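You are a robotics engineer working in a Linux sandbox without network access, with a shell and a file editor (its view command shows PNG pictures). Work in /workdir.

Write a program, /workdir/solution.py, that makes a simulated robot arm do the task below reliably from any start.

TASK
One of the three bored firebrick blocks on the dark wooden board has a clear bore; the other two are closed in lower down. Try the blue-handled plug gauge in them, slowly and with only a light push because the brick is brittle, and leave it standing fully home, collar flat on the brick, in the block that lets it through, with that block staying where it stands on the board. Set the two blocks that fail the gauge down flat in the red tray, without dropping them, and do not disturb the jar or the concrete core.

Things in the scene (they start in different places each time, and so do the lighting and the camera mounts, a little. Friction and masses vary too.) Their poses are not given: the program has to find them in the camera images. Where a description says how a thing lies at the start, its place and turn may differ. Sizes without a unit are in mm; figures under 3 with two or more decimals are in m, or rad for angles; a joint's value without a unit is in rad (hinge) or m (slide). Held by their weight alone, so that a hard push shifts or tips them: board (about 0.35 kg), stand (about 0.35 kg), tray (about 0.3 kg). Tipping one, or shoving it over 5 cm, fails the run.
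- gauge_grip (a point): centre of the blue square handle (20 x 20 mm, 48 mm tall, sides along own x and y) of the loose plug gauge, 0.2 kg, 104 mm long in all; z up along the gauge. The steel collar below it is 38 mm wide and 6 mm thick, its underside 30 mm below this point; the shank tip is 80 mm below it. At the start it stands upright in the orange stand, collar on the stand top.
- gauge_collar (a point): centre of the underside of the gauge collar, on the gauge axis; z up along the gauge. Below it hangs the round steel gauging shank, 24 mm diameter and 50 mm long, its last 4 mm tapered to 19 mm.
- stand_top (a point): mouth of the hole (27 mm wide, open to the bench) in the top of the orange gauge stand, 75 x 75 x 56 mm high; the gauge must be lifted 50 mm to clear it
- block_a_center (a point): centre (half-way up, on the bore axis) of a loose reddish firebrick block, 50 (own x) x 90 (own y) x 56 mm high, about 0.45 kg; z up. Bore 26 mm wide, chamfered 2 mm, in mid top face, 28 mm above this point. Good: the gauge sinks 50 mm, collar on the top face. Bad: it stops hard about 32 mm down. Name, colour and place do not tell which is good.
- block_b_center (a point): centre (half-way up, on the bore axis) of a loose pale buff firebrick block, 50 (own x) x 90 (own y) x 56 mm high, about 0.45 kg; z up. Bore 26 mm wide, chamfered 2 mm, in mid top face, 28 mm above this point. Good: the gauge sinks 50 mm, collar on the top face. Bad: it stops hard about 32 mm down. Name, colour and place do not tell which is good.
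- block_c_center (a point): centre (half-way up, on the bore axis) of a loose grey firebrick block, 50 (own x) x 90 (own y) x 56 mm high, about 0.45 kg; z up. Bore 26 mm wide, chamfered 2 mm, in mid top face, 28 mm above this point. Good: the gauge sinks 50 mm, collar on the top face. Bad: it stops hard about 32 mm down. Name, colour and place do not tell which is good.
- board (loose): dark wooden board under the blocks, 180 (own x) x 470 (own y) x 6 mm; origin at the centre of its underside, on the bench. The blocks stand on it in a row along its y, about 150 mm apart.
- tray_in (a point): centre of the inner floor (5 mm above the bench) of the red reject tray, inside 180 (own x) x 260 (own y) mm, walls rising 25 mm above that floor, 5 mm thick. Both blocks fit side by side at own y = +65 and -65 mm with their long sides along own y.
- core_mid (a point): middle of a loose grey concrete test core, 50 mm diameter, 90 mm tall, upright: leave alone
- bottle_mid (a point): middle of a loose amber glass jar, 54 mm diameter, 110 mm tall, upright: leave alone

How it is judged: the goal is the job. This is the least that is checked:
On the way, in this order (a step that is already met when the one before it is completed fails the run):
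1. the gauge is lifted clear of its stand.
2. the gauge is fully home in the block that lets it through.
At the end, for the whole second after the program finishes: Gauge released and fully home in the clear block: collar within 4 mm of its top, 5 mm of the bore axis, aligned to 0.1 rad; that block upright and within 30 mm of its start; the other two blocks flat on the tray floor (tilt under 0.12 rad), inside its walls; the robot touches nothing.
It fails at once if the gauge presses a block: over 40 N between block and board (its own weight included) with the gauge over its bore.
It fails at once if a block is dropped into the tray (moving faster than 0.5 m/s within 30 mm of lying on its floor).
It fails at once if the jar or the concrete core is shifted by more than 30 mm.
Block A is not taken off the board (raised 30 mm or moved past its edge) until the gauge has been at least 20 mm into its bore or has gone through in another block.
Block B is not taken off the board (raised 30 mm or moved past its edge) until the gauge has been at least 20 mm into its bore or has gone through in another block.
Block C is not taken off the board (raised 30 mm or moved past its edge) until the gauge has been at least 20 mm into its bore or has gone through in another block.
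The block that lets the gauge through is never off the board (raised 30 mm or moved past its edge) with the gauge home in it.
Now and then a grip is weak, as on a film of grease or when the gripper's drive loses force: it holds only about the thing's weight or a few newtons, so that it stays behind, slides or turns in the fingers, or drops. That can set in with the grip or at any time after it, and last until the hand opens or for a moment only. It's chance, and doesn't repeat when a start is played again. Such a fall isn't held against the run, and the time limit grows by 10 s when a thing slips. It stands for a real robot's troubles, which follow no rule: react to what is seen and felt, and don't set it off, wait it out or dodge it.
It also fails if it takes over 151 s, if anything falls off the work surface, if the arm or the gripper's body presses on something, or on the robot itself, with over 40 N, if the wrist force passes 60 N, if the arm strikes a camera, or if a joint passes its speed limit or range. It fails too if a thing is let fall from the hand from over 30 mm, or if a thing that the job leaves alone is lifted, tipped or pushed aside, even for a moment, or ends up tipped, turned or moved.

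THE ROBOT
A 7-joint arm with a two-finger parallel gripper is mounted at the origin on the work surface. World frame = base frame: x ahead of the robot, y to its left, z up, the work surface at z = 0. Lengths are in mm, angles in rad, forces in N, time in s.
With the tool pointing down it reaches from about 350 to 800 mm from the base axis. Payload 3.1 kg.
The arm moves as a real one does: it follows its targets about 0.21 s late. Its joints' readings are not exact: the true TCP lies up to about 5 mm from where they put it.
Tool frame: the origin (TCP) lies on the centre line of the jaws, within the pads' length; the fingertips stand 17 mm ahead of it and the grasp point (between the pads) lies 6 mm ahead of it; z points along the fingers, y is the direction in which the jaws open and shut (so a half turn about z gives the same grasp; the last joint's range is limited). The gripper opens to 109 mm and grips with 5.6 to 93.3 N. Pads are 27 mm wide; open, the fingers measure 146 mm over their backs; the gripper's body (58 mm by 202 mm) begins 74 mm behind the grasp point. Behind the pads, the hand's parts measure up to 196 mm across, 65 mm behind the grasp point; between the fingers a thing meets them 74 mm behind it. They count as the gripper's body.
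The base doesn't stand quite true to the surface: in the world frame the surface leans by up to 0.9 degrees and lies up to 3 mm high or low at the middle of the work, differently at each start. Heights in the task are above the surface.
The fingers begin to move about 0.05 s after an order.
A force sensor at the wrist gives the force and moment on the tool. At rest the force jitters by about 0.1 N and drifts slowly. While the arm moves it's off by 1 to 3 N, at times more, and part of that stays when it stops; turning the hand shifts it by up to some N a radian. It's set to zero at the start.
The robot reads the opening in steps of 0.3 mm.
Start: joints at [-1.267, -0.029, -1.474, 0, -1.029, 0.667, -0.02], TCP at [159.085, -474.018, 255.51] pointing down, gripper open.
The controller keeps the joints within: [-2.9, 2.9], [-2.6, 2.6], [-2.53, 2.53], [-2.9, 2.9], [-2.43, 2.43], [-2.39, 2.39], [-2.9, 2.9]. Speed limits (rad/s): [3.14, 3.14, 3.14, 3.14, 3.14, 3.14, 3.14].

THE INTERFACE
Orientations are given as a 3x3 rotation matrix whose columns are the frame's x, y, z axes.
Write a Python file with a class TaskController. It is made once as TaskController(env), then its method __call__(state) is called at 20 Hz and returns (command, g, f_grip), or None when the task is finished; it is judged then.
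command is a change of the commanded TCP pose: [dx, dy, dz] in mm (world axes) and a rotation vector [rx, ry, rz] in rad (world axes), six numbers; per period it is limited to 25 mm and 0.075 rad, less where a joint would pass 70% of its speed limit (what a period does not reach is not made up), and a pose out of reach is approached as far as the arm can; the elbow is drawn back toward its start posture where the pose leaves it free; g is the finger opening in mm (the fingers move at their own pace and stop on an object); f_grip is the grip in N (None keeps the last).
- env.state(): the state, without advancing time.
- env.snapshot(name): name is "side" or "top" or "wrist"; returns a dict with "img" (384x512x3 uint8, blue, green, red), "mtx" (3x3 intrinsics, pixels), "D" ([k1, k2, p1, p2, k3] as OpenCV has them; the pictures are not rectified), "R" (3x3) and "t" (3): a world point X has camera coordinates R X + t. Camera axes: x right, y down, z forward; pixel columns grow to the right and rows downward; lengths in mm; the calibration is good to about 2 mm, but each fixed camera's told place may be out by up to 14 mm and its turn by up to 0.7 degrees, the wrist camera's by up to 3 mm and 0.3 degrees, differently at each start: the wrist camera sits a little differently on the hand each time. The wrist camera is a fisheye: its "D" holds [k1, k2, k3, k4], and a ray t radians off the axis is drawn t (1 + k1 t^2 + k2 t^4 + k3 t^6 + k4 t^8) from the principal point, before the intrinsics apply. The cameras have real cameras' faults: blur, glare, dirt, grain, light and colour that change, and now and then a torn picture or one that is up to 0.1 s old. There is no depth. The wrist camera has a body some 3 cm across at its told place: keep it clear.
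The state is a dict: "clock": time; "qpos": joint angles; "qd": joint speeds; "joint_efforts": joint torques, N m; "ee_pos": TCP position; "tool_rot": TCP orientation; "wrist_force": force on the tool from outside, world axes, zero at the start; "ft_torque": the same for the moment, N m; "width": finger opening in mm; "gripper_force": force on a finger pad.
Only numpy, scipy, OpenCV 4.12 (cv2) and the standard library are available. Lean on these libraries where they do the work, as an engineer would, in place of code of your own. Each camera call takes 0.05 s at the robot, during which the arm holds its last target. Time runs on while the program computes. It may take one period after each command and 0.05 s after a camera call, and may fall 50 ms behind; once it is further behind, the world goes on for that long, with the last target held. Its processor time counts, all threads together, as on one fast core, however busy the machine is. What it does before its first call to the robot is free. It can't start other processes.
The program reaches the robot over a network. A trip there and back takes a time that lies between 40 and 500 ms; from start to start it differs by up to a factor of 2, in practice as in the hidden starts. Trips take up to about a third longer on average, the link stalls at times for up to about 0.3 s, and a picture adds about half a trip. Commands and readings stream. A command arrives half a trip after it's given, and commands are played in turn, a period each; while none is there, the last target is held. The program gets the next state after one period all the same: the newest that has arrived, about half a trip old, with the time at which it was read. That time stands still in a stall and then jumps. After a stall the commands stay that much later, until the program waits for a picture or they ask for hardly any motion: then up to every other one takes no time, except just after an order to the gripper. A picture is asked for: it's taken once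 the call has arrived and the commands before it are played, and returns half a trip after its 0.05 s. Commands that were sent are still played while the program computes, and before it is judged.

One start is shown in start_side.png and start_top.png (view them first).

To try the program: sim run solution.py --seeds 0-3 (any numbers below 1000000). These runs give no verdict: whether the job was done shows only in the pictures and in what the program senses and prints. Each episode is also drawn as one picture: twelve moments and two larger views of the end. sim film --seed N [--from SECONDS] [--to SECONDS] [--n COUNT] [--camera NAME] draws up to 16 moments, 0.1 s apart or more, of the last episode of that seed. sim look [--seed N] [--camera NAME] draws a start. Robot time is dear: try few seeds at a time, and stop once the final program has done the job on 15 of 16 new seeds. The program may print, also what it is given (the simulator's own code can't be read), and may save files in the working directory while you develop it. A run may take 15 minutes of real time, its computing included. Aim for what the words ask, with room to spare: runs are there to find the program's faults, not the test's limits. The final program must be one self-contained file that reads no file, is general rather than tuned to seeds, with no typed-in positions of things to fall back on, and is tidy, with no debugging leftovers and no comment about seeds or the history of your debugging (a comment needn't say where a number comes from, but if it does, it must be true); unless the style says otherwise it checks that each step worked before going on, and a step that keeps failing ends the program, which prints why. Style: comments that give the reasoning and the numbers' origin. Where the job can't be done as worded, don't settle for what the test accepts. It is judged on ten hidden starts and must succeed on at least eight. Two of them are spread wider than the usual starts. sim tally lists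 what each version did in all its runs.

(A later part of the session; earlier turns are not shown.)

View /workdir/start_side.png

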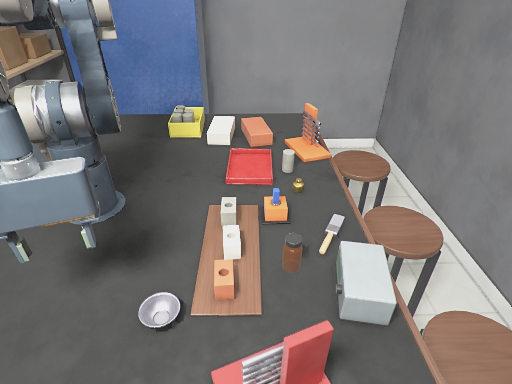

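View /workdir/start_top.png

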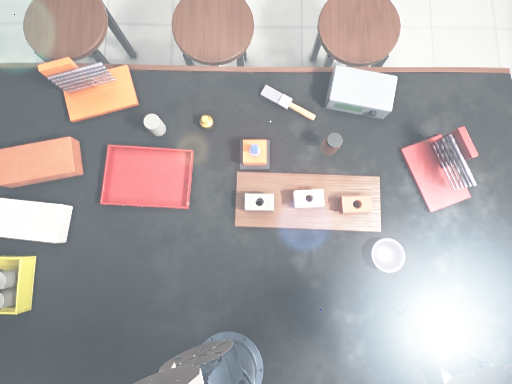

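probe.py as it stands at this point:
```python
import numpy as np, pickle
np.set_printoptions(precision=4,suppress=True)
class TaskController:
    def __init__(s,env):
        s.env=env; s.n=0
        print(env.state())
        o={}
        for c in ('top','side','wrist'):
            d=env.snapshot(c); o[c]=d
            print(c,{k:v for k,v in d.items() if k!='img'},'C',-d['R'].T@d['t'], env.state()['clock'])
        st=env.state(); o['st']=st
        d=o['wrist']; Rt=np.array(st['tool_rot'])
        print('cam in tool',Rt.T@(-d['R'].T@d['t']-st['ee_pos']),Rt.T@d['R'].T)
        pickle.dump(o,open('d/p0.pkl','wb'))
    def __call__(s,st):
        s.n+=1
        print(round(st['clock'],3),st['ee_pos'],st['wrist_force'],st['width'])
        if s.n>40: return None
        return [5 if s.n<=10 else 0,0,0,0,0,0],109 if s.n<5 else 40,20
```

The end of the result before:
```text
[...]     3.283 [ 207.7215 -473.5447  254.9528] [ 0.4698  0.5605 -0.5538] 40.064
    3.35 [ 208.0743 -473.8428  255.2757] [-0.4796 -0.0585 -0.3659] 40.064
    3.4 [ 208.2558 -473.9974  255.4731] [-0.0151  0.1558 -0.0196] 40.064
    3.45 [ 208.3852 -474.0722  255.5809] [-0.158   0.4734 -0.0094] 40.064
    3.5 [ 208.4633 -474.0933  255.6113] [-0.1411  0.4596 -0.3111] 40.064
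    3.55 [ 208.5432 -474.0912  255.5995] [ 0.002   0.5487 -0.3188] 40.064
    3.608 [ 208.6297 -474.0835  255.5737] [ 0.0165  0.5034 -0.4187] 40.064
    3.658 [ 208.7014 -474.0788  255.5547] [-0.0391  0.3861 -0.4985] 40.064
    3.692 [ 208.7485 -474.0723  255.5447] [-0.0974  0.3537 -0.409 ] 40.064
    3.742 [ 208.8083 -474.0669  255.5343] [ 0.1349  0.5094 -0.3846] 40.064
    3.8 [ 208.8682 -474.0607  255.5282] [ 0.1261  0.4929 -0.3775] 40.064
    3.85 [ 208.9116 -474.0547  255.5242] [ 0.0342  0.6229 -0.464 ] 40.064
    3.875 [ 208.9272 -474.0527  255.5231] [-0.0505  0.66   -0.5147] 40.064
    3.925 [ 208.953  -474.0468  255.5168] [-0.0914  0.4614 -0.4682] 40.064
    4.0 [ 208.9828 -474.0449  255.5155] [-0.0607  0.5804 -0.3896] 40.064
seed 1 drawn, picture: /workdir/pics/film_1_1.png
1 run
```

```bash
cd /workdir; mkdir -p looks; time for s in $(seq 10 45); do p=$(sim look --seed $s --camera top | awk '{print $2}'); mv $p looks/top_$s.png; done; python3 -c "
import cv2,numpy as np
I=[cv2.imread(f'looks/top_{i}.png')[70:290,70:420] for i in range(10,46)]
cv2.imwrite('m.png',np.vstack([np.hstack(I[i*6:i*6+6]) for i in range(6)]))
"
```

View /workdir/m.png

```text

real	1m48.453s
user	0m1.472s
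sys	0m0.483s
```

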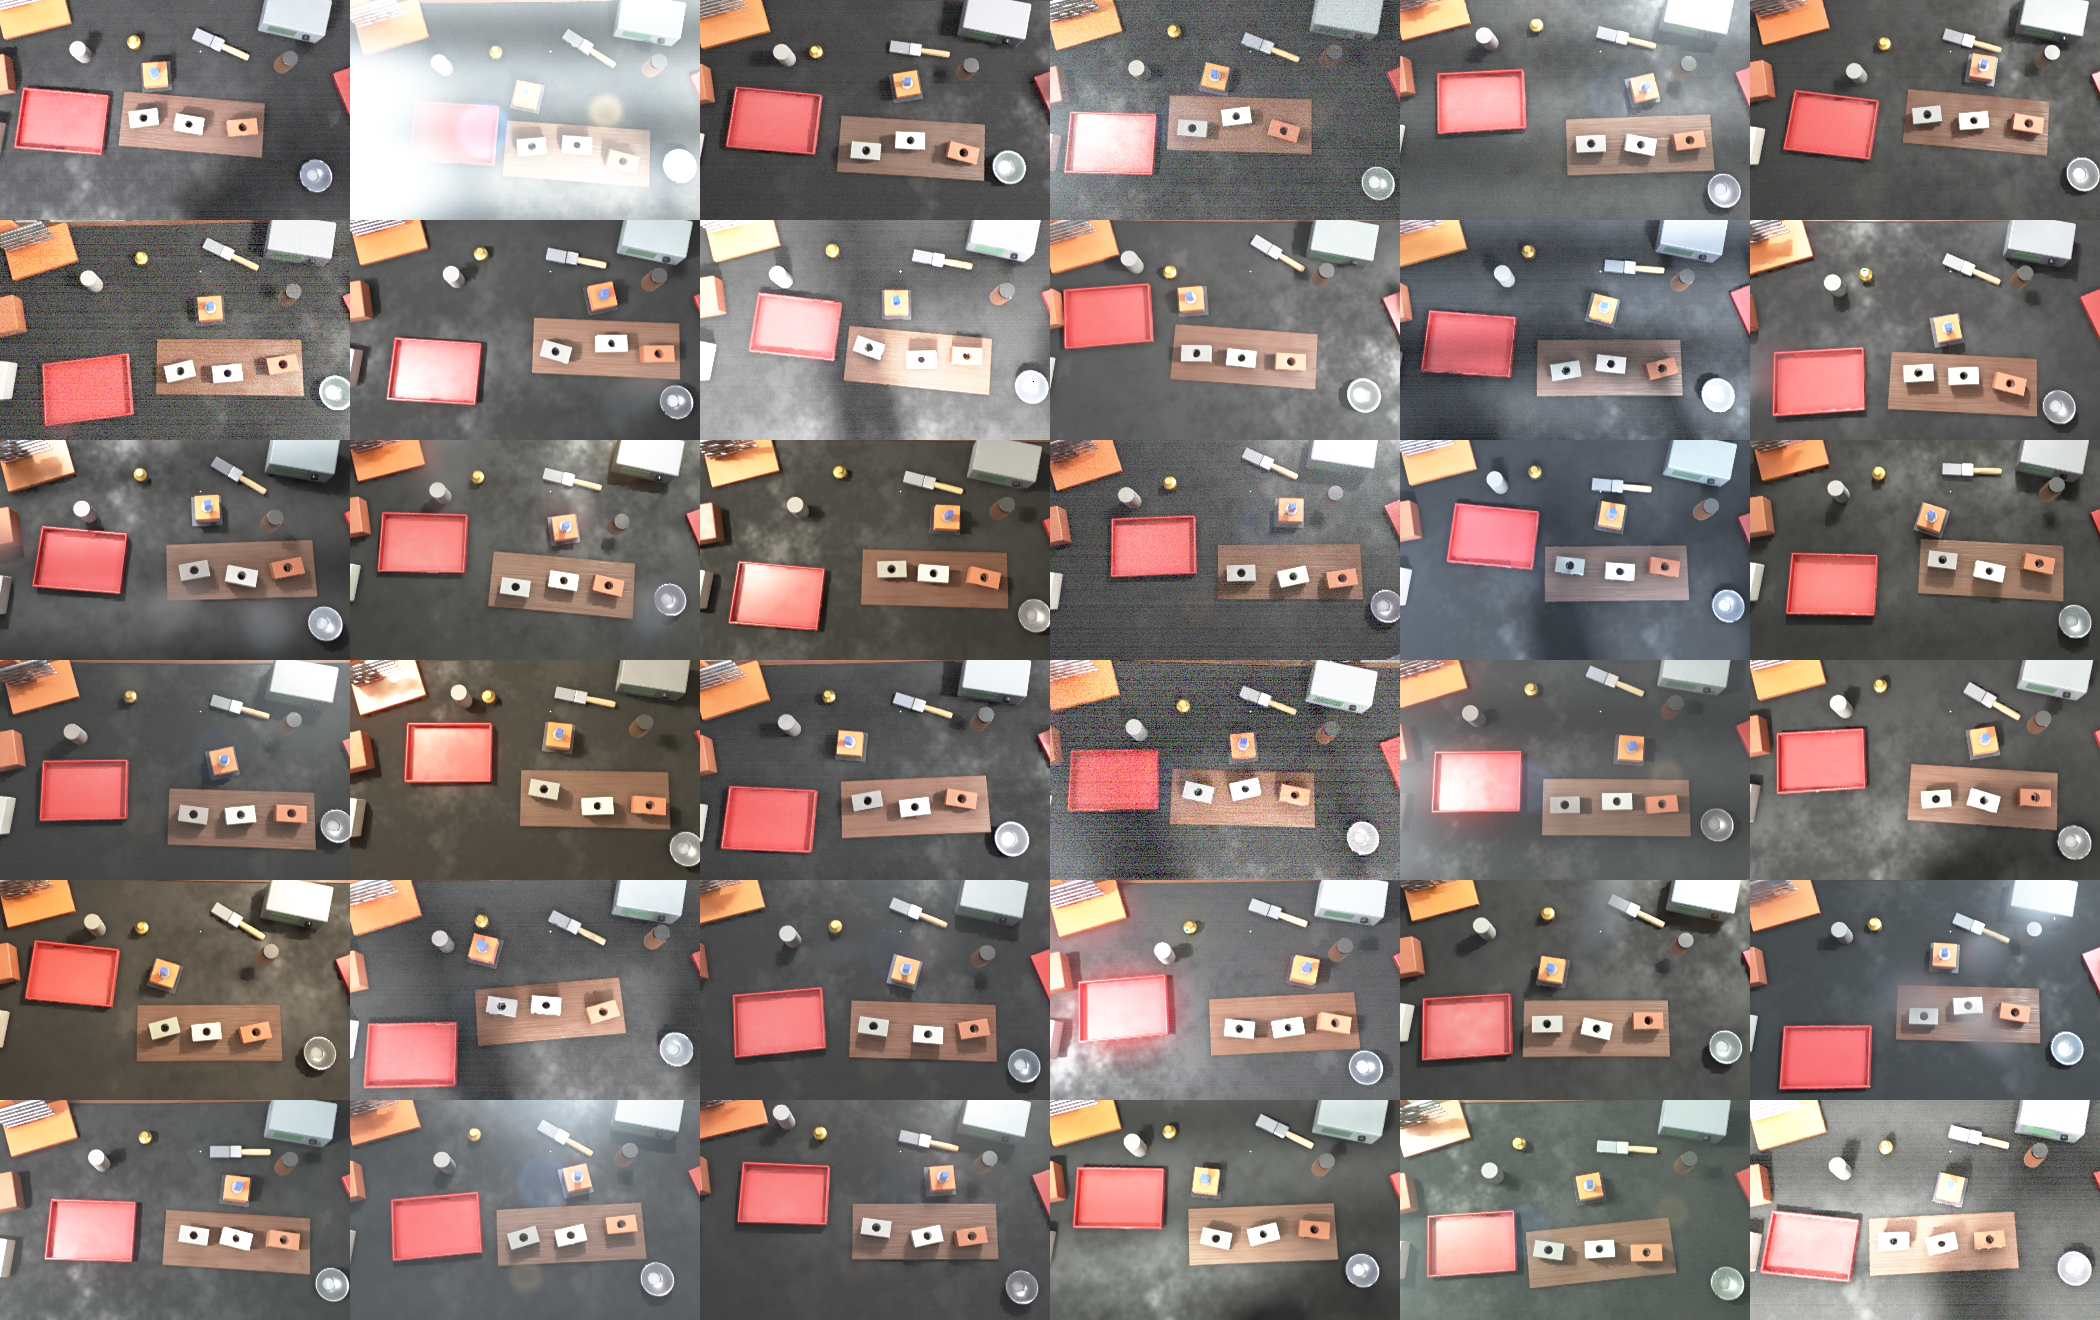

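```bash
cd /workdir; python3 -c "
import pickle,numpy as np,cv2
o=pickle.load(open('d/p0.pkl','rb'));d=o['top']
cv2.imwrite('m.png',cv2.resize(d['img'],None,fx=2.5,fy=2.5,interpolation=cv2.INTER_CUBIC))
def bp(u,v,z):
    n=cv2.undistortPoints(np.array([[[u,v]]],float),d['mtx'],d['D'])[0,0]
    r=d['R'].T@np.r_[n,1];C=-d['R'].T@d['t'];return C+r*(z-C[2])/r[2]
for p in [(246,209,62),(298,201,62),(344,200,62),(300,144,100),(157,214,30)]:print(bp(*p))
"
```

View /workdir/m.png

```text
[461.04747429 -15.62044971  62.        ]
[ 482.70583972 -178.03963684   62.        ]
[ 483.43468421 -319.81586444   62.        ]
[ 655.61807324 -186.85136684  100.        ]
[453.92239199 267.11771981  30.        ]
```

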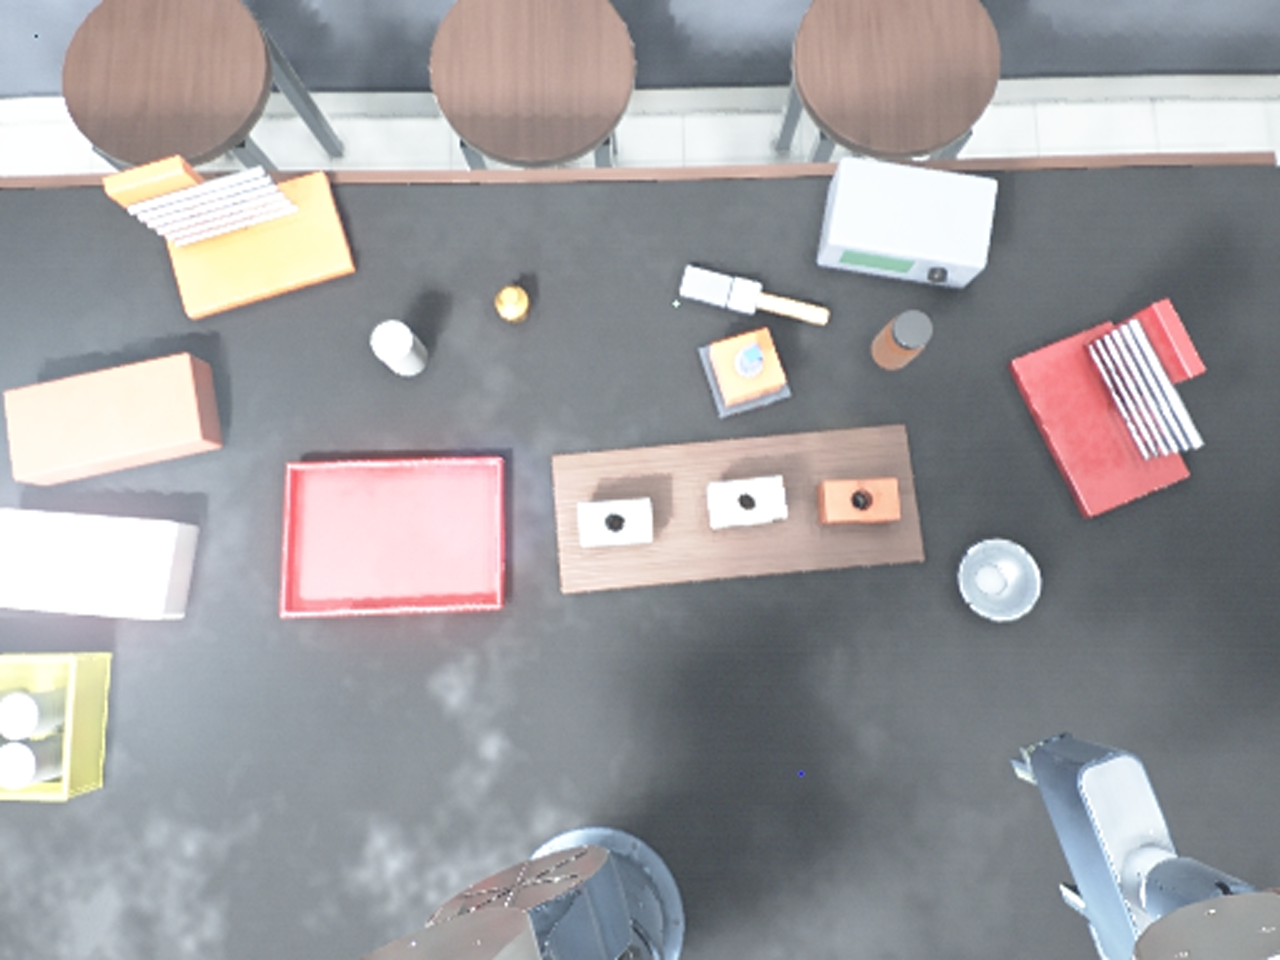

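```bash
cd /workdir; cat > probe.py <<'E'
import numpy as np, pickle
from scipy.spatial.transform import Rotation as Rot
np.set_printoptions(precision=3,suppress=True)
def down(a):
    y=np.array([np.cos(a),np.sin(a),0]);z=np.array([0,0,-1.]);return np.c_[np.cross(y,z),y,z]
class TaskController:
    def __init__(s,env):
        s.env=env; s.p=np.array([159.085,-474.018,255.51]); s.R=np.array(env.state()['tool_rot']); s.g=s.run(); s.w=109; s.log=[]; s.sh=[]
    def __call__(s,st):
        s.st=st; s.log.append((st,s.p.copy()))
        c=next(s.g,None)
        if c is None: pickle.dump((s.log,s.sh),open('d/p1.pkl','wb')); return None
        return c,s.w,20
    def go(s,p,R,v=250):
        d=np.array(p)-s.p; r=Rot.from_matrix(R@s.R.T).as_rotvec()
        n=int(max(np.linalg.norm(d)/v,np.linalg.norm(r)/0.8,0.3)*20*1.5)+1
        u=(1-np.cos(np.linspace(0,np.pi,n+1)))/2
        for k in np.diff(u):
            s.p=s.p+k*d; yield np.r_[k*d,k*r]
        s.R=R
    def wait(s,n):
        for _ in range(n): yield np.zeros(6)
    def shot(s):
        yield from s.wait(12)
        d=s.env.snapshot('wrist'); st=s.env.state(); s.sh.append((d,st)); Rt=st['tool_rot']
        print(round(st['clock'],2),s.p,st['ee_pos']-s.p,Rot.from_matrix(Rt@s.R.T).as_rotvec(),st['qpos'],st['wrist_force'],Rt.T@(-d['R'].T@d['t']-st['ee_pos']))
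    def run(s):
        yield from s.wait(1)
        for p,a in [((520,-120,260),0),((460,300,220),0),((480,-178,160),0),((480,-178,90),0),((655,-187,200),0),((655,-187,135),0),((655,-187,135),0.8),((655,-187,135),-0.8)]:
            yield from s.go(p,down(a)); yield from s.shot()
E
sim run probe.py --seeds 1; python3 -c "
import pickle,numpy as np,cv2
l,sh=pickle.load(open('d/p1.pkl','rb'))
I=[d['img'] for d,_ in sh]
cv2.imwrite('m.png',np.vstack([np.hstack(I[:4]),np.hstack(I[4:])]))"
```

View /workdir/m.png

```text
seed 1: ran (27.47 s)
  peaks (forces smoothed over 0.04 s; joint_speed as a share of its limit): {'wrist_N': 1.93, 'joint_speed': 0.26}
  printed:
    4.22 [ 520. -120.  260.] [-0.048 -0.085  0.012] [-0.022  0.002 -0.   ] [-0.227  0.065 -1.378 -0.022 -0.986  0.71   1.341] [-0.414  0.192 -0.384] [ -82.524   23.413 -158.994]
    8.14 [460. 300. 220.] [ 0.003 -0.069  0.018] [-0.022  0.002 -0.   ] [ 0.574  0.141 -1.382 -0.017 -0.945  0.686  2.144] [-0.165  0.035 -0.071] [ -82.57    23.633 -159.006]
    12.39 [ 480. -178.  160.] [0.008 0.051 0.018] [-0.022  0.002  0.   ] [-0.356  0.044 -1.602 -0.021 -0.954  0.535  1.217] [-0.188 -0.034 -0.17 ] [ -82.111   23.638 -159.021]
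    14.25 [ 480. -178.   90.] [0.15  0.108 0.125] [-0.021  0.001 -0.   ] [-0.356  0.111 -1.683 -0.021 -0.894  0.447  1.22 ] [-0.302  0.204  0.009] [ -82.399   23.723 -159.441]
    16.84 [ 655. -187.  200.] [-0.1   -0.097  0.169] [-0.022  0.002 -0.   ] [-0.279  0.529 -0.993 -0.021 -0.761  0.853  1.291] [-0.402  0.124 -0.27 ] [ -82.346   23.249 -158.407]
    18.66 [ 655. -187.  135.] [ 0.484 -0.043  0.239] [-0.022  0.001  0.   ] [-0.279  0.565 -1.076 -0.021 -0.732  0.763  1.293] [-0.323  0.019 -0.172] [ -82.437   23.611 -159.588]
    21.57 [ 655. -187.  135.] [-0.173  0.05  -0.205] [-0.016 -0.014 -0.   ] [-0.285  0.549 -1.097 -0.012 -0.737  0.741  0.487] [ 0.408  0.611 -0.191] [ -82.35    23.599 -158.95 ]
    25.95 [ 655. -187.  135.] [ 0.054 -0.021  0.064] [-0.014  0.017 -0.   ] [-0.281  0.586 -1.048 -0.018 -0.736  0.784  2.091] [-1.117  0.38  -0.087] [ -82.343   23.563 -158.925]
seed 1 drawn, picture: /workdir/pics/film_2_1.png
1 run
```

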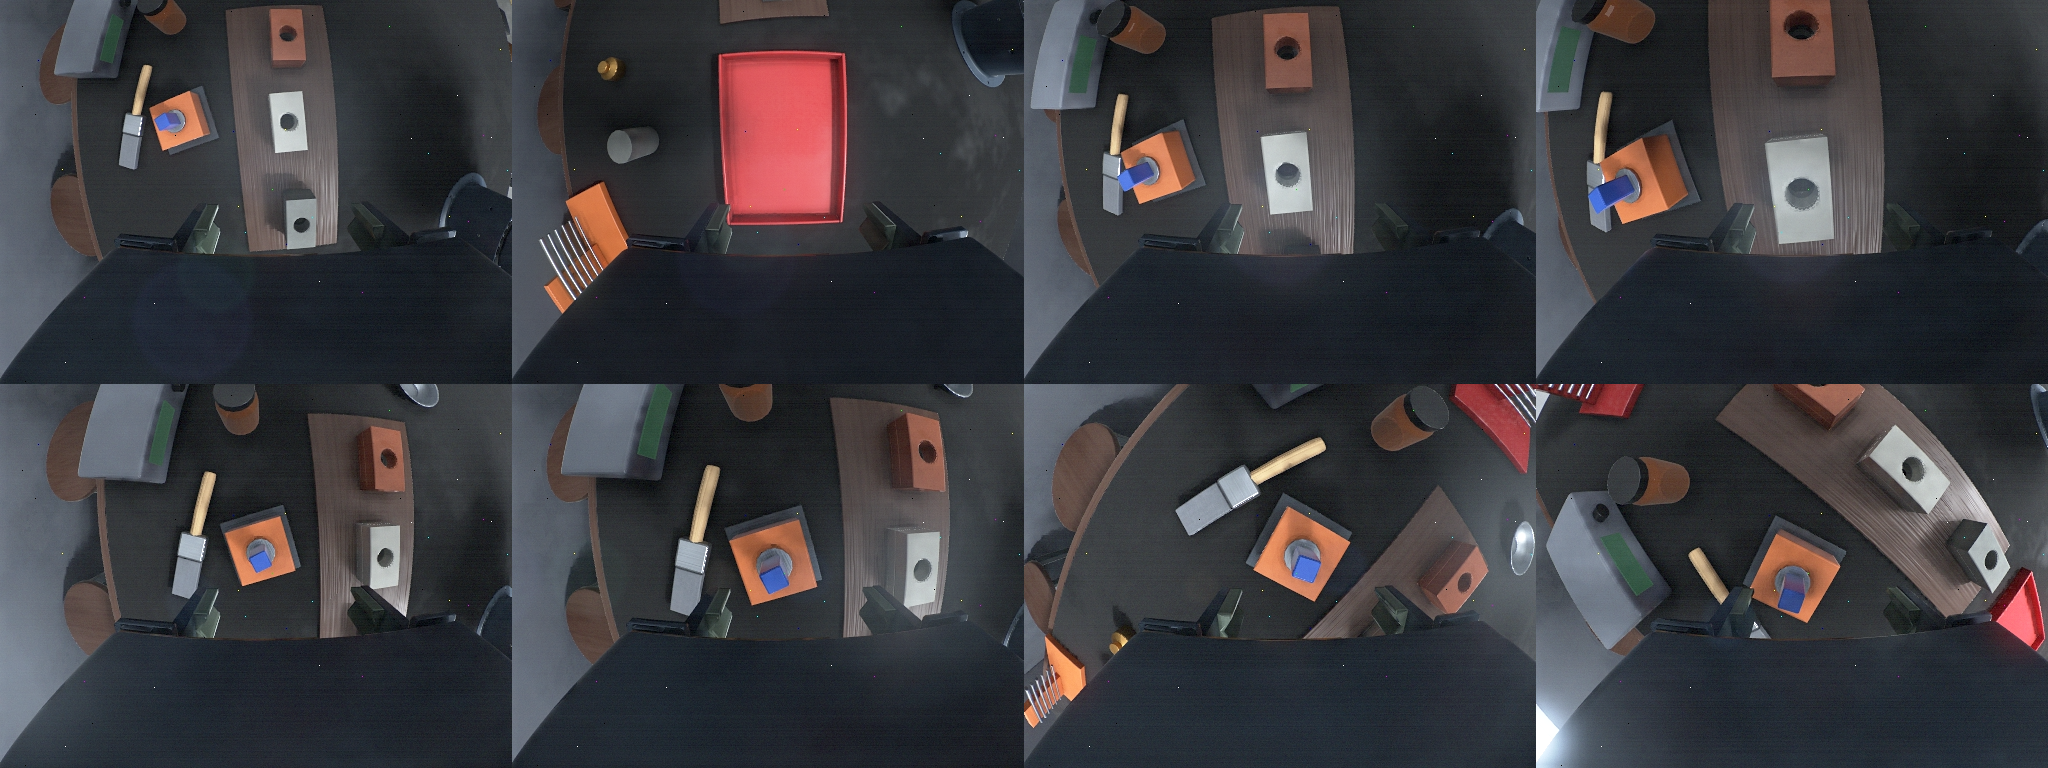

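```bash
cd /workdir; python3 -c "
import pickle,numpy as np,cv2
l,sh=pickle.load(open('d/p1.pkl','rb'))
I=[cv2.resize(sh[i][0]['img'][110:260,200:350],None,fx=5,fy=5,interpolation=cv2.INTER_CUBIC) for i in (2,3,5,6)]
cv2.imwrite('m.png',np.vstack([np.hstack(I[:2]),np.hstack(I[2:])]))
for st,p in l[:110:3]: print(round(st['clock'],2),p.round(1),st['ee_pos'].round(1),st['wrist_force'].round(1))
"
```

View /workdir/m.png

```text
0.0 [ 159.1 -474.   255.5] [ 157.6 -467.3  245.7] [0. 0. 0.]
0.0 [ 160.  -473.1  255.5] [ 157.6 -467.3  245.7] [0. 0. 0.]
0.06 [ 165.  -468.2  255.6] [ 157.6 -467.3  245.7] [ 0.1 -0.  -0.1]
0.23 [ 174.2 -459.2  255.7] [ 157.6 -467.3  245.7] [ 0.1 -0.  -0.1]
0.38 [ 187.3 -446.4  255.9] [ 157.5 -467.2  245.5] [-0.2  0.2 -0.3]
0.52 [ 204.  -430.   256.1] [ 157.9 -467.   246. ] [-1.   1.  -0.7]
0.64 [ 223.9 -410.4  256.3] [ 161.7 -468.1  250.9] [-0.1 -0.3 -0.6]
0.8 [ 246.6 -388.1  256.6] [ 168.9 -464.3  255.4] [-0.1 -0.3  0.3]
0.96 [ 271.6 -363.7  256.9] [ 177.9 -455.4  255.5] [ 0.5 -0.2 -1.1]
1.13 [ 298.1 -337.7  257.2] [ 194. -440.  256.] [-1.6  0.3 -0.9]
1.28 [ 325.6 -310.7  257.6] [ 211.8 -422.8  256.4] [0.2 0.7 0.3]
1.39 [ 353.5 -283.3  257.9] [ 226.6 -408.4  256.8] [ 0.9  1.  -0.7]
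1.57 [ 381.  -256.4  258.3] [ 254.8 -381.1  257.3] [-0.8  1.6 -1.7]
1.73 [ 407.5 -230.3  258.6] [ 281.6 -355.   257.8] [-0.7  0.7 -1.3]
1.88 [ 432.4 -205.9  258.9] [ 308.4 -328.8  258.2] [-1.3  1.6  1.9]
2.02 [ 455.1 -183.6  259.2] [ 332.4 -304.4  258.3] [-0.8  0.1 -1. ]
2.14 [ 475.1 -164.1  259.4] [ 355.3 -281.8  258.6] [ 0.2  2.8 -0.9]
2.33 [ 491.8 -147.7  259.6] [ 389.8 -247.6  259. ] [-0.   0.2  0.5]
2.46 [ 504.9 -134.8  259.8] [ 411.4 -226.2  259.1] [-0.1  0.2 -0.3]
2.63 [ 514.  -125.8  259.9] [ 439.4 -198.3  259.3] [0.4 0.6 0.7]
2.78 [ 519.  -120.9  260. ] [ 460.9 -176.8  259.3] [-0.2  0.7  2.2]
2.88 [ 520. -120.  260.] [ 473.7 -164.   259.3] [-0.7  1.2  0.1]
3.08 [ 520. -120.  260.] [ 494.8 -142.8  259.2] [-0.5  0.2 -1.4]
3.23 [ 520. -120.  260.] [ 506.7 -131.6  259.4] [ 0.5  0.8 -1.5]
3.38 [ 520. -120.  260.] [ 514.6 -124.7  259.6] [-0.1 -0.5 -0.6]
4.27 [ 519.9 -119.6  260. ] [ 520.  -120.1  260. ] [-0.4  0.3 -0.4]
4.42 [ 519.1 -113.9  259.4] [ 520. -120.  260.] [-0.4  0.3 -0.3]
4.55 [ 517.4 -101.5  258.2] [ 520. -120.  260.] [-0.4  0.3 -0.5]
4.7 [514.7 -82.8 256.5] [ 520. -120.  260.] [-0.5  0.2 -0.5]
4.87 [511.2 -58.5 254.1] [ 520.1 -119.4  260. ] [-0.3 -0.  -0.2]
5.01 [507.  -29.3 251.4] [ 519.6 -114.9  259.3] [-0.7 -0.5  0.2]
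5.16 [502.3   3.8 248.2] [ 518.2 -105.6  258.6] [-0.5 -1.6  0.2]
5.3 [497.2  39.7 244.8] [516.1 -91.3 257.5] [-0.8 -0.5  0.3]
5.45 [491.8  77.3 241.2] [513.6 -72.7 255.7] [ 0.5 -0.2 -0.7]
5.61 [486.4 115.3 237.6] [509.8 -45.6 253.2] [-0.2  0.7 -0.7]
5.77 [481.1 152.5 234. ] [505.4 -13.3 250.3] [-0.2  0.7 -0.7]
5.9 [476.1 187.6 230.7] [501.2  16.9 247.6] [-1.5  0.6 -0.7]
```

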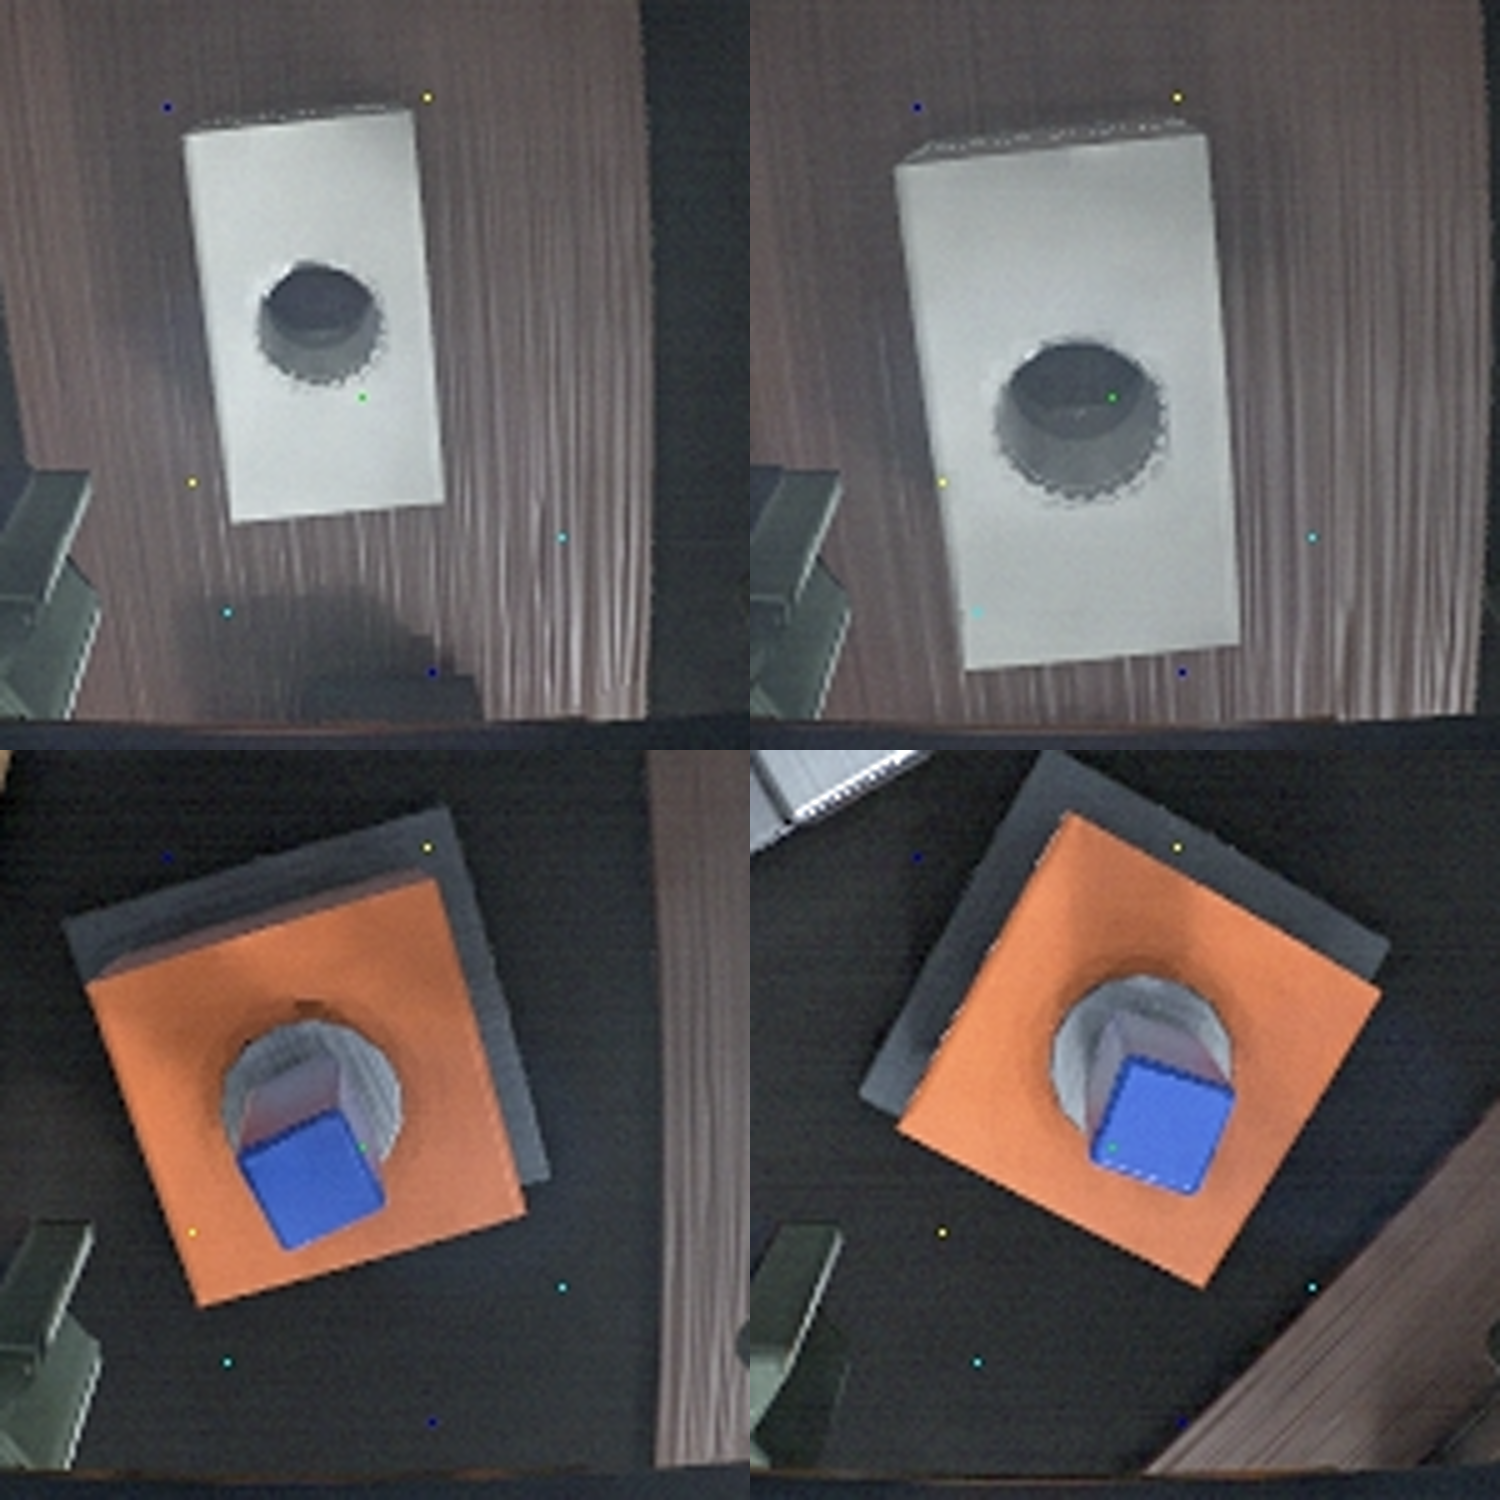

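```bash
cd /workdir; cat > vis.py <<'E'
import itertools

import cv2
import numpy as np
from scipy import fft, ndimage
from scipy.spatial.transform import Rotation

UP = np.array([0.0, 0.0, 1.0])


def rot_z(angle):
    c, s = np.cos(angle), np.sin(angle)
    return np.array([[c, -s, 0.0], [s, c, 0.0], [0.0, 0.0, 1.0]])


def rot_vec(vector):
    return cv2.Rodrigues(np.asarray(vector, float))[0]


def wrap(angle, period):
    """The angle's equivalent nearest zero, for a shape that repeats every `period`."""
    return (angle + period / 2) % period - period / 2


# An outline is an (n, 6) array: points on a thing's edges and the edges' directions, own frame.
def segment(a, b, step):
    a, b = np.array(a, float), np.array(b, float)
    length = np.linalg.norm(b - a)
    n = max(int(length / step), 3)
    share = np.linspace(0, 1, n + 2)[1:-1, None]  # corners are left out: blur rounds them
    return np.hstack([a + share * (b - a), np.tile((b - a) / length, (n, 1))])


def rectangle(size_x, size_y, z=0.0, step=4.0):
    x, y = size_x / 2, size_y / 2
    corners = [(x, y, z), (-x, y, z), (-x, -y, z), (x, -y, z), (x, y, z)]
    return np.vstack([segment(a, b, step) for a, b in zip(corners, corners[1:])])


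def circle(diameter, z=0.0, n=32, start=0.0, stop=2 * np.pi):
    a = start + (np.arange(n) + 0.5) / n * (stop - start)
    c, s, r = np.cos(a), np.sin(a), diameter / 2
    return np.column_stack([r * c, r * s, np.full(n, z), -s, c, np.zeros(n)])


def placed(outline, pos, rot):
    return np.hstack([outline[:, :3] @ rot.T + pos, outline[:, 3:] @ rot.T])


class View:
    """One picture with its calibration."""

    def __init__(self, shot, fisheye):
        self.fisheye = fisheye
        self.mtx, self.dist = np.array(shot["mtx"], float), np.array(shot["D"], float)
        self.rot, self.t = np.array(shot["R"], float), np.array(shot["t"], float)
        # Stuck pixels are replaced by the local median; a light blur evens out the grain.
        raw = shot["img"]
        median = cv2.medianBlur(raw, 3)
        stuck = cv2.absdiff(raw, median).max(axis=2, keepdims=True) > 60
        self.img = cv2.GaussianBlur(np.where(stuck, median, raw).astype(np.float32), (0, 0), 0.7)

    @property
    def centre(self):
        return -self.rot.T @ self.t

    def project(self, points):
        """Pixels of world points (the formulas of OpenCV, without its costly Jacobians)."""
        p = points @ self.rot.T + self.t
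        off_axis = np.maximum(np.hypot(p[..., 0], p[..., 1]), 1e-9)
        if self.fisheye:
            a = np.minimum(np.arctan2(off_axis, p[..., 2]), 1.5)
            radius = a * np.polyval([*self.dist[::-1], 1], a * a)
        else:
            # Beyond the picture's corners the polynomial folds back, so it is frozen there.
            a = off_axis / np.maximum(p[..., 2], 1e-3)
            radius = a * np.polyval([self.dist[4], self.dist[1], self.dist[0], 1], np.minimum(a * a, 0.8))
        return p[..., :2] * (radius / off_axis)[..., None] * np.diag(self.mtx)[:2] + self.mtx[:2, 2]

    def inside(self, pixels):
        rows = 250 if self.fisheye else self.img.shape[0] - 2
        u, v = pixels[..., 0], pixels[..., 1]
        return (u > 1) & (u < self.img.shape[1] - 2) & (v > 1) & (v < rows)

    def sample(self, pixels):
        return cv2.remap(self.img, pixels.astype(np.float32), None, cv2.INTER_LINEAR,
                         borderMode=cv2.BORDER_REPLICATE)

    def colour(self, points):
        return np.median(self.sample(self.project(points)[None])[0], axis=0)


class Plan:
    """A picture redrawn as a plan of one horizontal plane, where outlines have their true size."""

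    def __init__(self, view, centre, half_size, pitch):
        self.pitch, self.z = pitch, centre[2]
        hx, hy = np.broadcast_to(half_size, 2)
        self.xs = centre[0] + np.arange(-hx, hx, pitch)
        self.ys = centre[1] + np.arange(-hy, hy, pitch)
        grid = np.stack([*np.meshgrid(self.xs, self.ys, indexing="ij"),
                         np.full((len(self.xs), len(self.ys)), self.z)], axis=-1)
        pixels = view.project(grid)
        self.img = view.sample(pixels)
        self.seen = view.inside(pixels)
        gx = cv2.Sobel(self.img, cv2.CV_32F, 0, 1)
        gy = cv2.Sobel(self.img, cv2.CV_32F, 1, 0)
        energy = (gx * gx + gy * gy).sum(axis=2)
        floor = 4 * np.median(energy[self.seen]) + 300 if self.seen.any() else 1.0
        field = ((gx + 1j * gy) ** 2).sum(axis=2) / (energy + floor) * self.seen
        self.shape = [fft.next_fast_len(n) for n in field.shape]
        self.spectrum = fft.fft2(field.astype(np.complex64), self.shape)

    def search(self, outline, yaws, count=1, apart=40.0):
        best = np.full(self.seen.shape, -1.0, np.float32)
        best_yaw = np.zeros_like(best)
        for yaw in yaws:
            turned = placed(outline, 0.0, rot_z(yaw))
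            cells = np.rint(turned[:, :2] / self.pitch).astype(int) % self.shape
            kernel = np.zeros(self.shape, np.complex64)
            np.add.at(kernel, tuple(cells.T), -(turned[:, 3] + 1j * turned[:, 4]) ** 2 / len(turned))
            score = fft.ifft2(self.spectrum * fft.fft2(kernel).conj()).real[:best.shape[0], :best.shape[1]]
            best_yaw[score > best] = yaw
            best = np.maximum(best, score)
        peaks = np.argwhere(best == ndimage.maximum_filter(best, int(2 * apart / self.pitch) + 1))
        peaks = peaks[np.argsort(-best[tuple(peaks.T)])[:count]]
        return [(float(best[i, j]), np.array([self.xs[i], self.ys[j], self.z]), float(best_yaw[i, j]))
                for i, j in peaks]


def edge_offsets(view, edges, reach):
    pixels = view.project(edges[:, :3])
    along = view.project(edges[:, :3] + edges[:, 3:]) - pixels
    along /= np.maximum(np.linalg.norm(along, axis=1, keepdims=True), 1e-9)
    normal = along[:, ::-1] * [1, -1]
    steps = np.arange(-reach - 1, reach + 1.01, 0.5)
    line = pixels[:, None] + steps[:, None] * normal[:, None]
    profile = sum(view.sample(line + k * along[:, None]) for k in (-1, 0, 1)) / 3
    slope = np.linalg.norm(profile[:, 2:] - profile[:, :-2], axis=2)
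    steps, mid = steps[2:-2], slope[:, 1:-1]
    is_peak = (mid >= slope[:, :-2]) & (mid > slope[:, 2:])
    k = np.argmax(mid * is_peak * np.exp(-0.5 * (steps / reach) ** 2), axis=1)
    n = np.arange(len(k))
    a, b, c = slope[n, k], slope[n, k + 1], slope[n, k + 2]
    offset = steps[k] + 0.25 * (a - c) / np.minimum(a - 2 * b + c, -1e-6)
    good = is_peak[n, k] & view.inside(pixels)
    weight = good * b * b / (b * b + 36.0)
    return pixels + np.where(good, offset, 0)[:, None] * normal, normal, weight


def fit_edges(views, model, guess, sigma, reaches=(4, 3, 2, 1.5)):
    guess, sigma = np.array(guess, float), np.array(sigma, float)
    x = np.zeros(len(guess))
    for reach in reaches:
        found = [edge_offsets(v, model(guess + x * sigma), reach) for v in views]
        weight = np.concatenate([f[2] for f in found])

        def misses(x):
            points = model(guess + x * sigma)[:, :3]
            return np.concatenate([((v.project(points) - f[0]) * f[1]).sum(axis=1) for v, f in zip(views, found)])

        miss = misses(x)
        jac = np.column_stack([(misses(x + 0.01 * e) - miss) / 0.01 for e in np.eye(len(x))])
        step = np.zeros(len(x))
        for _ in range(6):
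            w = weight / (1 + ((miss + jac @ step) / (0.3 * reach)) ** 2)
            step = -np.linalg.solve(jac.T * w @ jac + np.eye(len(x)), jac.T * w @ miss + x)
        x += step
    support = float(np.mean(weight * (np.abs(misses(x)) < 0.8)))
    return guess + x * sigma, support
E
cat > t1.py <<'E'
from vis import *
import pickle,time
np.set_printoptions(precision=2,suppress=True)
l,sh=pickle.load(open('d/p1.pkl','rb'))
V=[View(d,True) for d,_ in sh]
BL=np.vstack([rectangle(50,90),circle(27,n=48)])
t=time.time();P=Plan(V[0],np.array([550,-100,62]),(300,500),2.5); print(time.time()-t)
r=P.search(BL,np.arange(-1.57,1.57,.1),6);print(time.time()-t)
for a in r:print(a)
def m(o): return lambda q:placed(o,q[:3],rot_z(q[3]))
R=rectangle(50,90,step=3)
b=min(r,key=lambda a:abs(a[1][1]+178))
for vs in [[0],[2],[3],[4],[5],[7],[0,2],[0,3],[2,3],[3,5],[0,2,3,4,5]]:
    print(vs,*fit_edges([V[i] for i in vs],m(R),[*b[1],b[2]],[10,10,10,.2]))
P=Plan(V[0],np.array([550,-100,56]),(300,500),2.5)
r=P.search(rectangle(75,75),np.arange(-.8,.8,.1),4)
for a in r:print(a)
b=r[0]
R=rectangle(75,75,step=3)
for vs in [[0],[2],[4],[5],[6],[7],[0,5],[4,5],[5,6,7]]:
    print(vs,*fit_edges([V[i] for i in vs],m(R),[*b[1],b[2]],[10,10,10,.2]))
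for i in (4,5,6,7):
    P=Plan(V[i],np.r_[b[1][:2],110],40,0.8); h=P.search(rectangle(20,20,step=1.5),np.arange(-.8,.8,.08),2,8);print(h)
    h=h[0]
    print(*fit_edges([V[i]],m(np.vstack([rectangle(20,20,step=1.5),circle(38,-48)])),[*h[1],h[2]],[10,10,2,.2]))
P=Plan(V[1],np.array([500,200,30]),(300,500),3)
r=P.search(rectangle(185,265),np.arange(-1.57,1.57,.04),3)
for a in r:print(a)
print(*fit_edges([V[1]],m(rectangle(190,270)),[*r[0][1],r[0][2]],[10,10,10,.2]))
E
python3 t1.py
```

```text
0.020793676376342773
0.07020926475524902
(0.9800230264663696, array([ 500., -195.,   62.]), 0.12999999523162842)
(0.9616241455078125, array([472.5, -27.5,  62. ]), 0.029999999329447746)
(0.9572156667709351, array([ 500., -335.,   62.]), 0.029999999329447746)
(0.47055506706237793, array([ 762.5, -170. ,   62. ]), -0.27000001072883606)
(0.4672873616218567, array([ 672.5, -210. ,   62. ]), -1.3700000047683716)
(0.37622761726379395, array([ 815. , -337.5,   62. ]), -0.17000000178813934)
[0] [ 763.68 -171.83   59.31   -0.29] 0.5817901492118835
[2] [ 759.71 -168.83   58.1    -0.27] 0.3115028142929077
[3] [ 763.29 -173.05   62.39   -0.43] 0.12107102572917938
[4] [ 760.46 -173.48   84.29   -0.24] 0.3493162989616394
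[5] [ 767.23 -169.11   58.02   -0.25] 0.44110068678855896
[7] [ 767.81 -172.39   64.66   -0.32] 0.11593469232320786
[0, 2] [ 770.98 -171.71   43.14   -0.26] 0.45500215888023376
[0, 3] [ 764.68 -171.47   57.28   -0.3 ] 0.3464515805244446
[2, 3] [ 757.46 -169.35   60.79   -0.26] 0.20359258353710175
[3, 5] [ 766.03 -170.19   60.48   -0.26] 0.25559648871421814
[0, 2, 3, 4, 5] [ 771.82 -169.2    45.92   -0.26] 0.24325747787952423
(0.9776432514190674, array([ 675., -200.,   56.]), 0.30000001192092896)
(0.5952950716018677, array([457.5, -20. ,  56. ]), 0.10000000149011612)
(0.5035959482192993, array([ 560. , -347.5,   56. ]), -2.220446049250313e-16)
(0.48333531618118286, array([ 475., -355.,   56.]), 0.10000000149011612)
[0] [ 676.29 -199.73   55.16    0.3 ] 0.9912888407707214
[2] [ 676.15 -200.09   54.57    0.3 ] 0.911429762840271
[4] [ 676.32 -202.13   55.14    0.3 ] 0.9914562702178955
[5] [ 676.31 -202.41   54.73    0.3 ] 0.9867441058158875
[6] [ 675.66 -200.77   55.44    0.3 ] 0.9939611554145813
[7] [ 675.84 -204.04   54.45    0.3 ] 0.9431445598602295
[0, 5] [ 676.44 -202.25   54.82    0.3 ] 0.7402781844139099
[4, 5] [ 676.32 -202.26   54.69    0.3 ] 0.9890745282173157
[5, 6, 7] [ 675.95 -202.47   53.88    0.3 ] 0.6581655144691467
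[(0.8368946313858032, array([ 677.4, -203.2,  110. ]), 0.47999998927116394), (0.49827075004577637, array([ 691.8, -188. ,  110. ]), 0.4000000059604645)]
[ 676.24 -201.13  108.86    0.49] 0.6858008503913879
[(0.8560929298400879, array([ 677.4, -204. ,  110. ]), 0.47999998927116394), (0.5550517439842224, array([ 654.2, -204.8,  110. ]), 0.3199999928474426)]
[ 676.22 -201.53  108.04    0.47] 0.697346031665802
[(0.8747925758361816, array([ 677.4, -201.6,  110. ]), 0.47999998927116394), (0.41983532905578613, array([ 688.6, -165.6,  110. ]), 0.23999999463558197)]
[ 676.52 -201.06  107.6     0.46] 0.5903494358062744
[(0.8099179267883301, array([ 675.8, -204.8,  110. ]), 0.47999998927116394), (0.5637887716293335, array([ 657.4, -214.4,  110. ]), 0.5600000023841858)]
[ 676.45 -204.24  107.29    0.48] 0.7144973874092102
(0.9551774263381958, array([467, 252,  30]), 0.029999999329447746)
(0.343380868434906, array([281, 252,  30]), -0.009999999776482582)
(0.3366265594959259, array([272, 318,  30]), 0.029999999329447746)
[463.74 252.09  29.16   0.02] 0.9789362549781799
```

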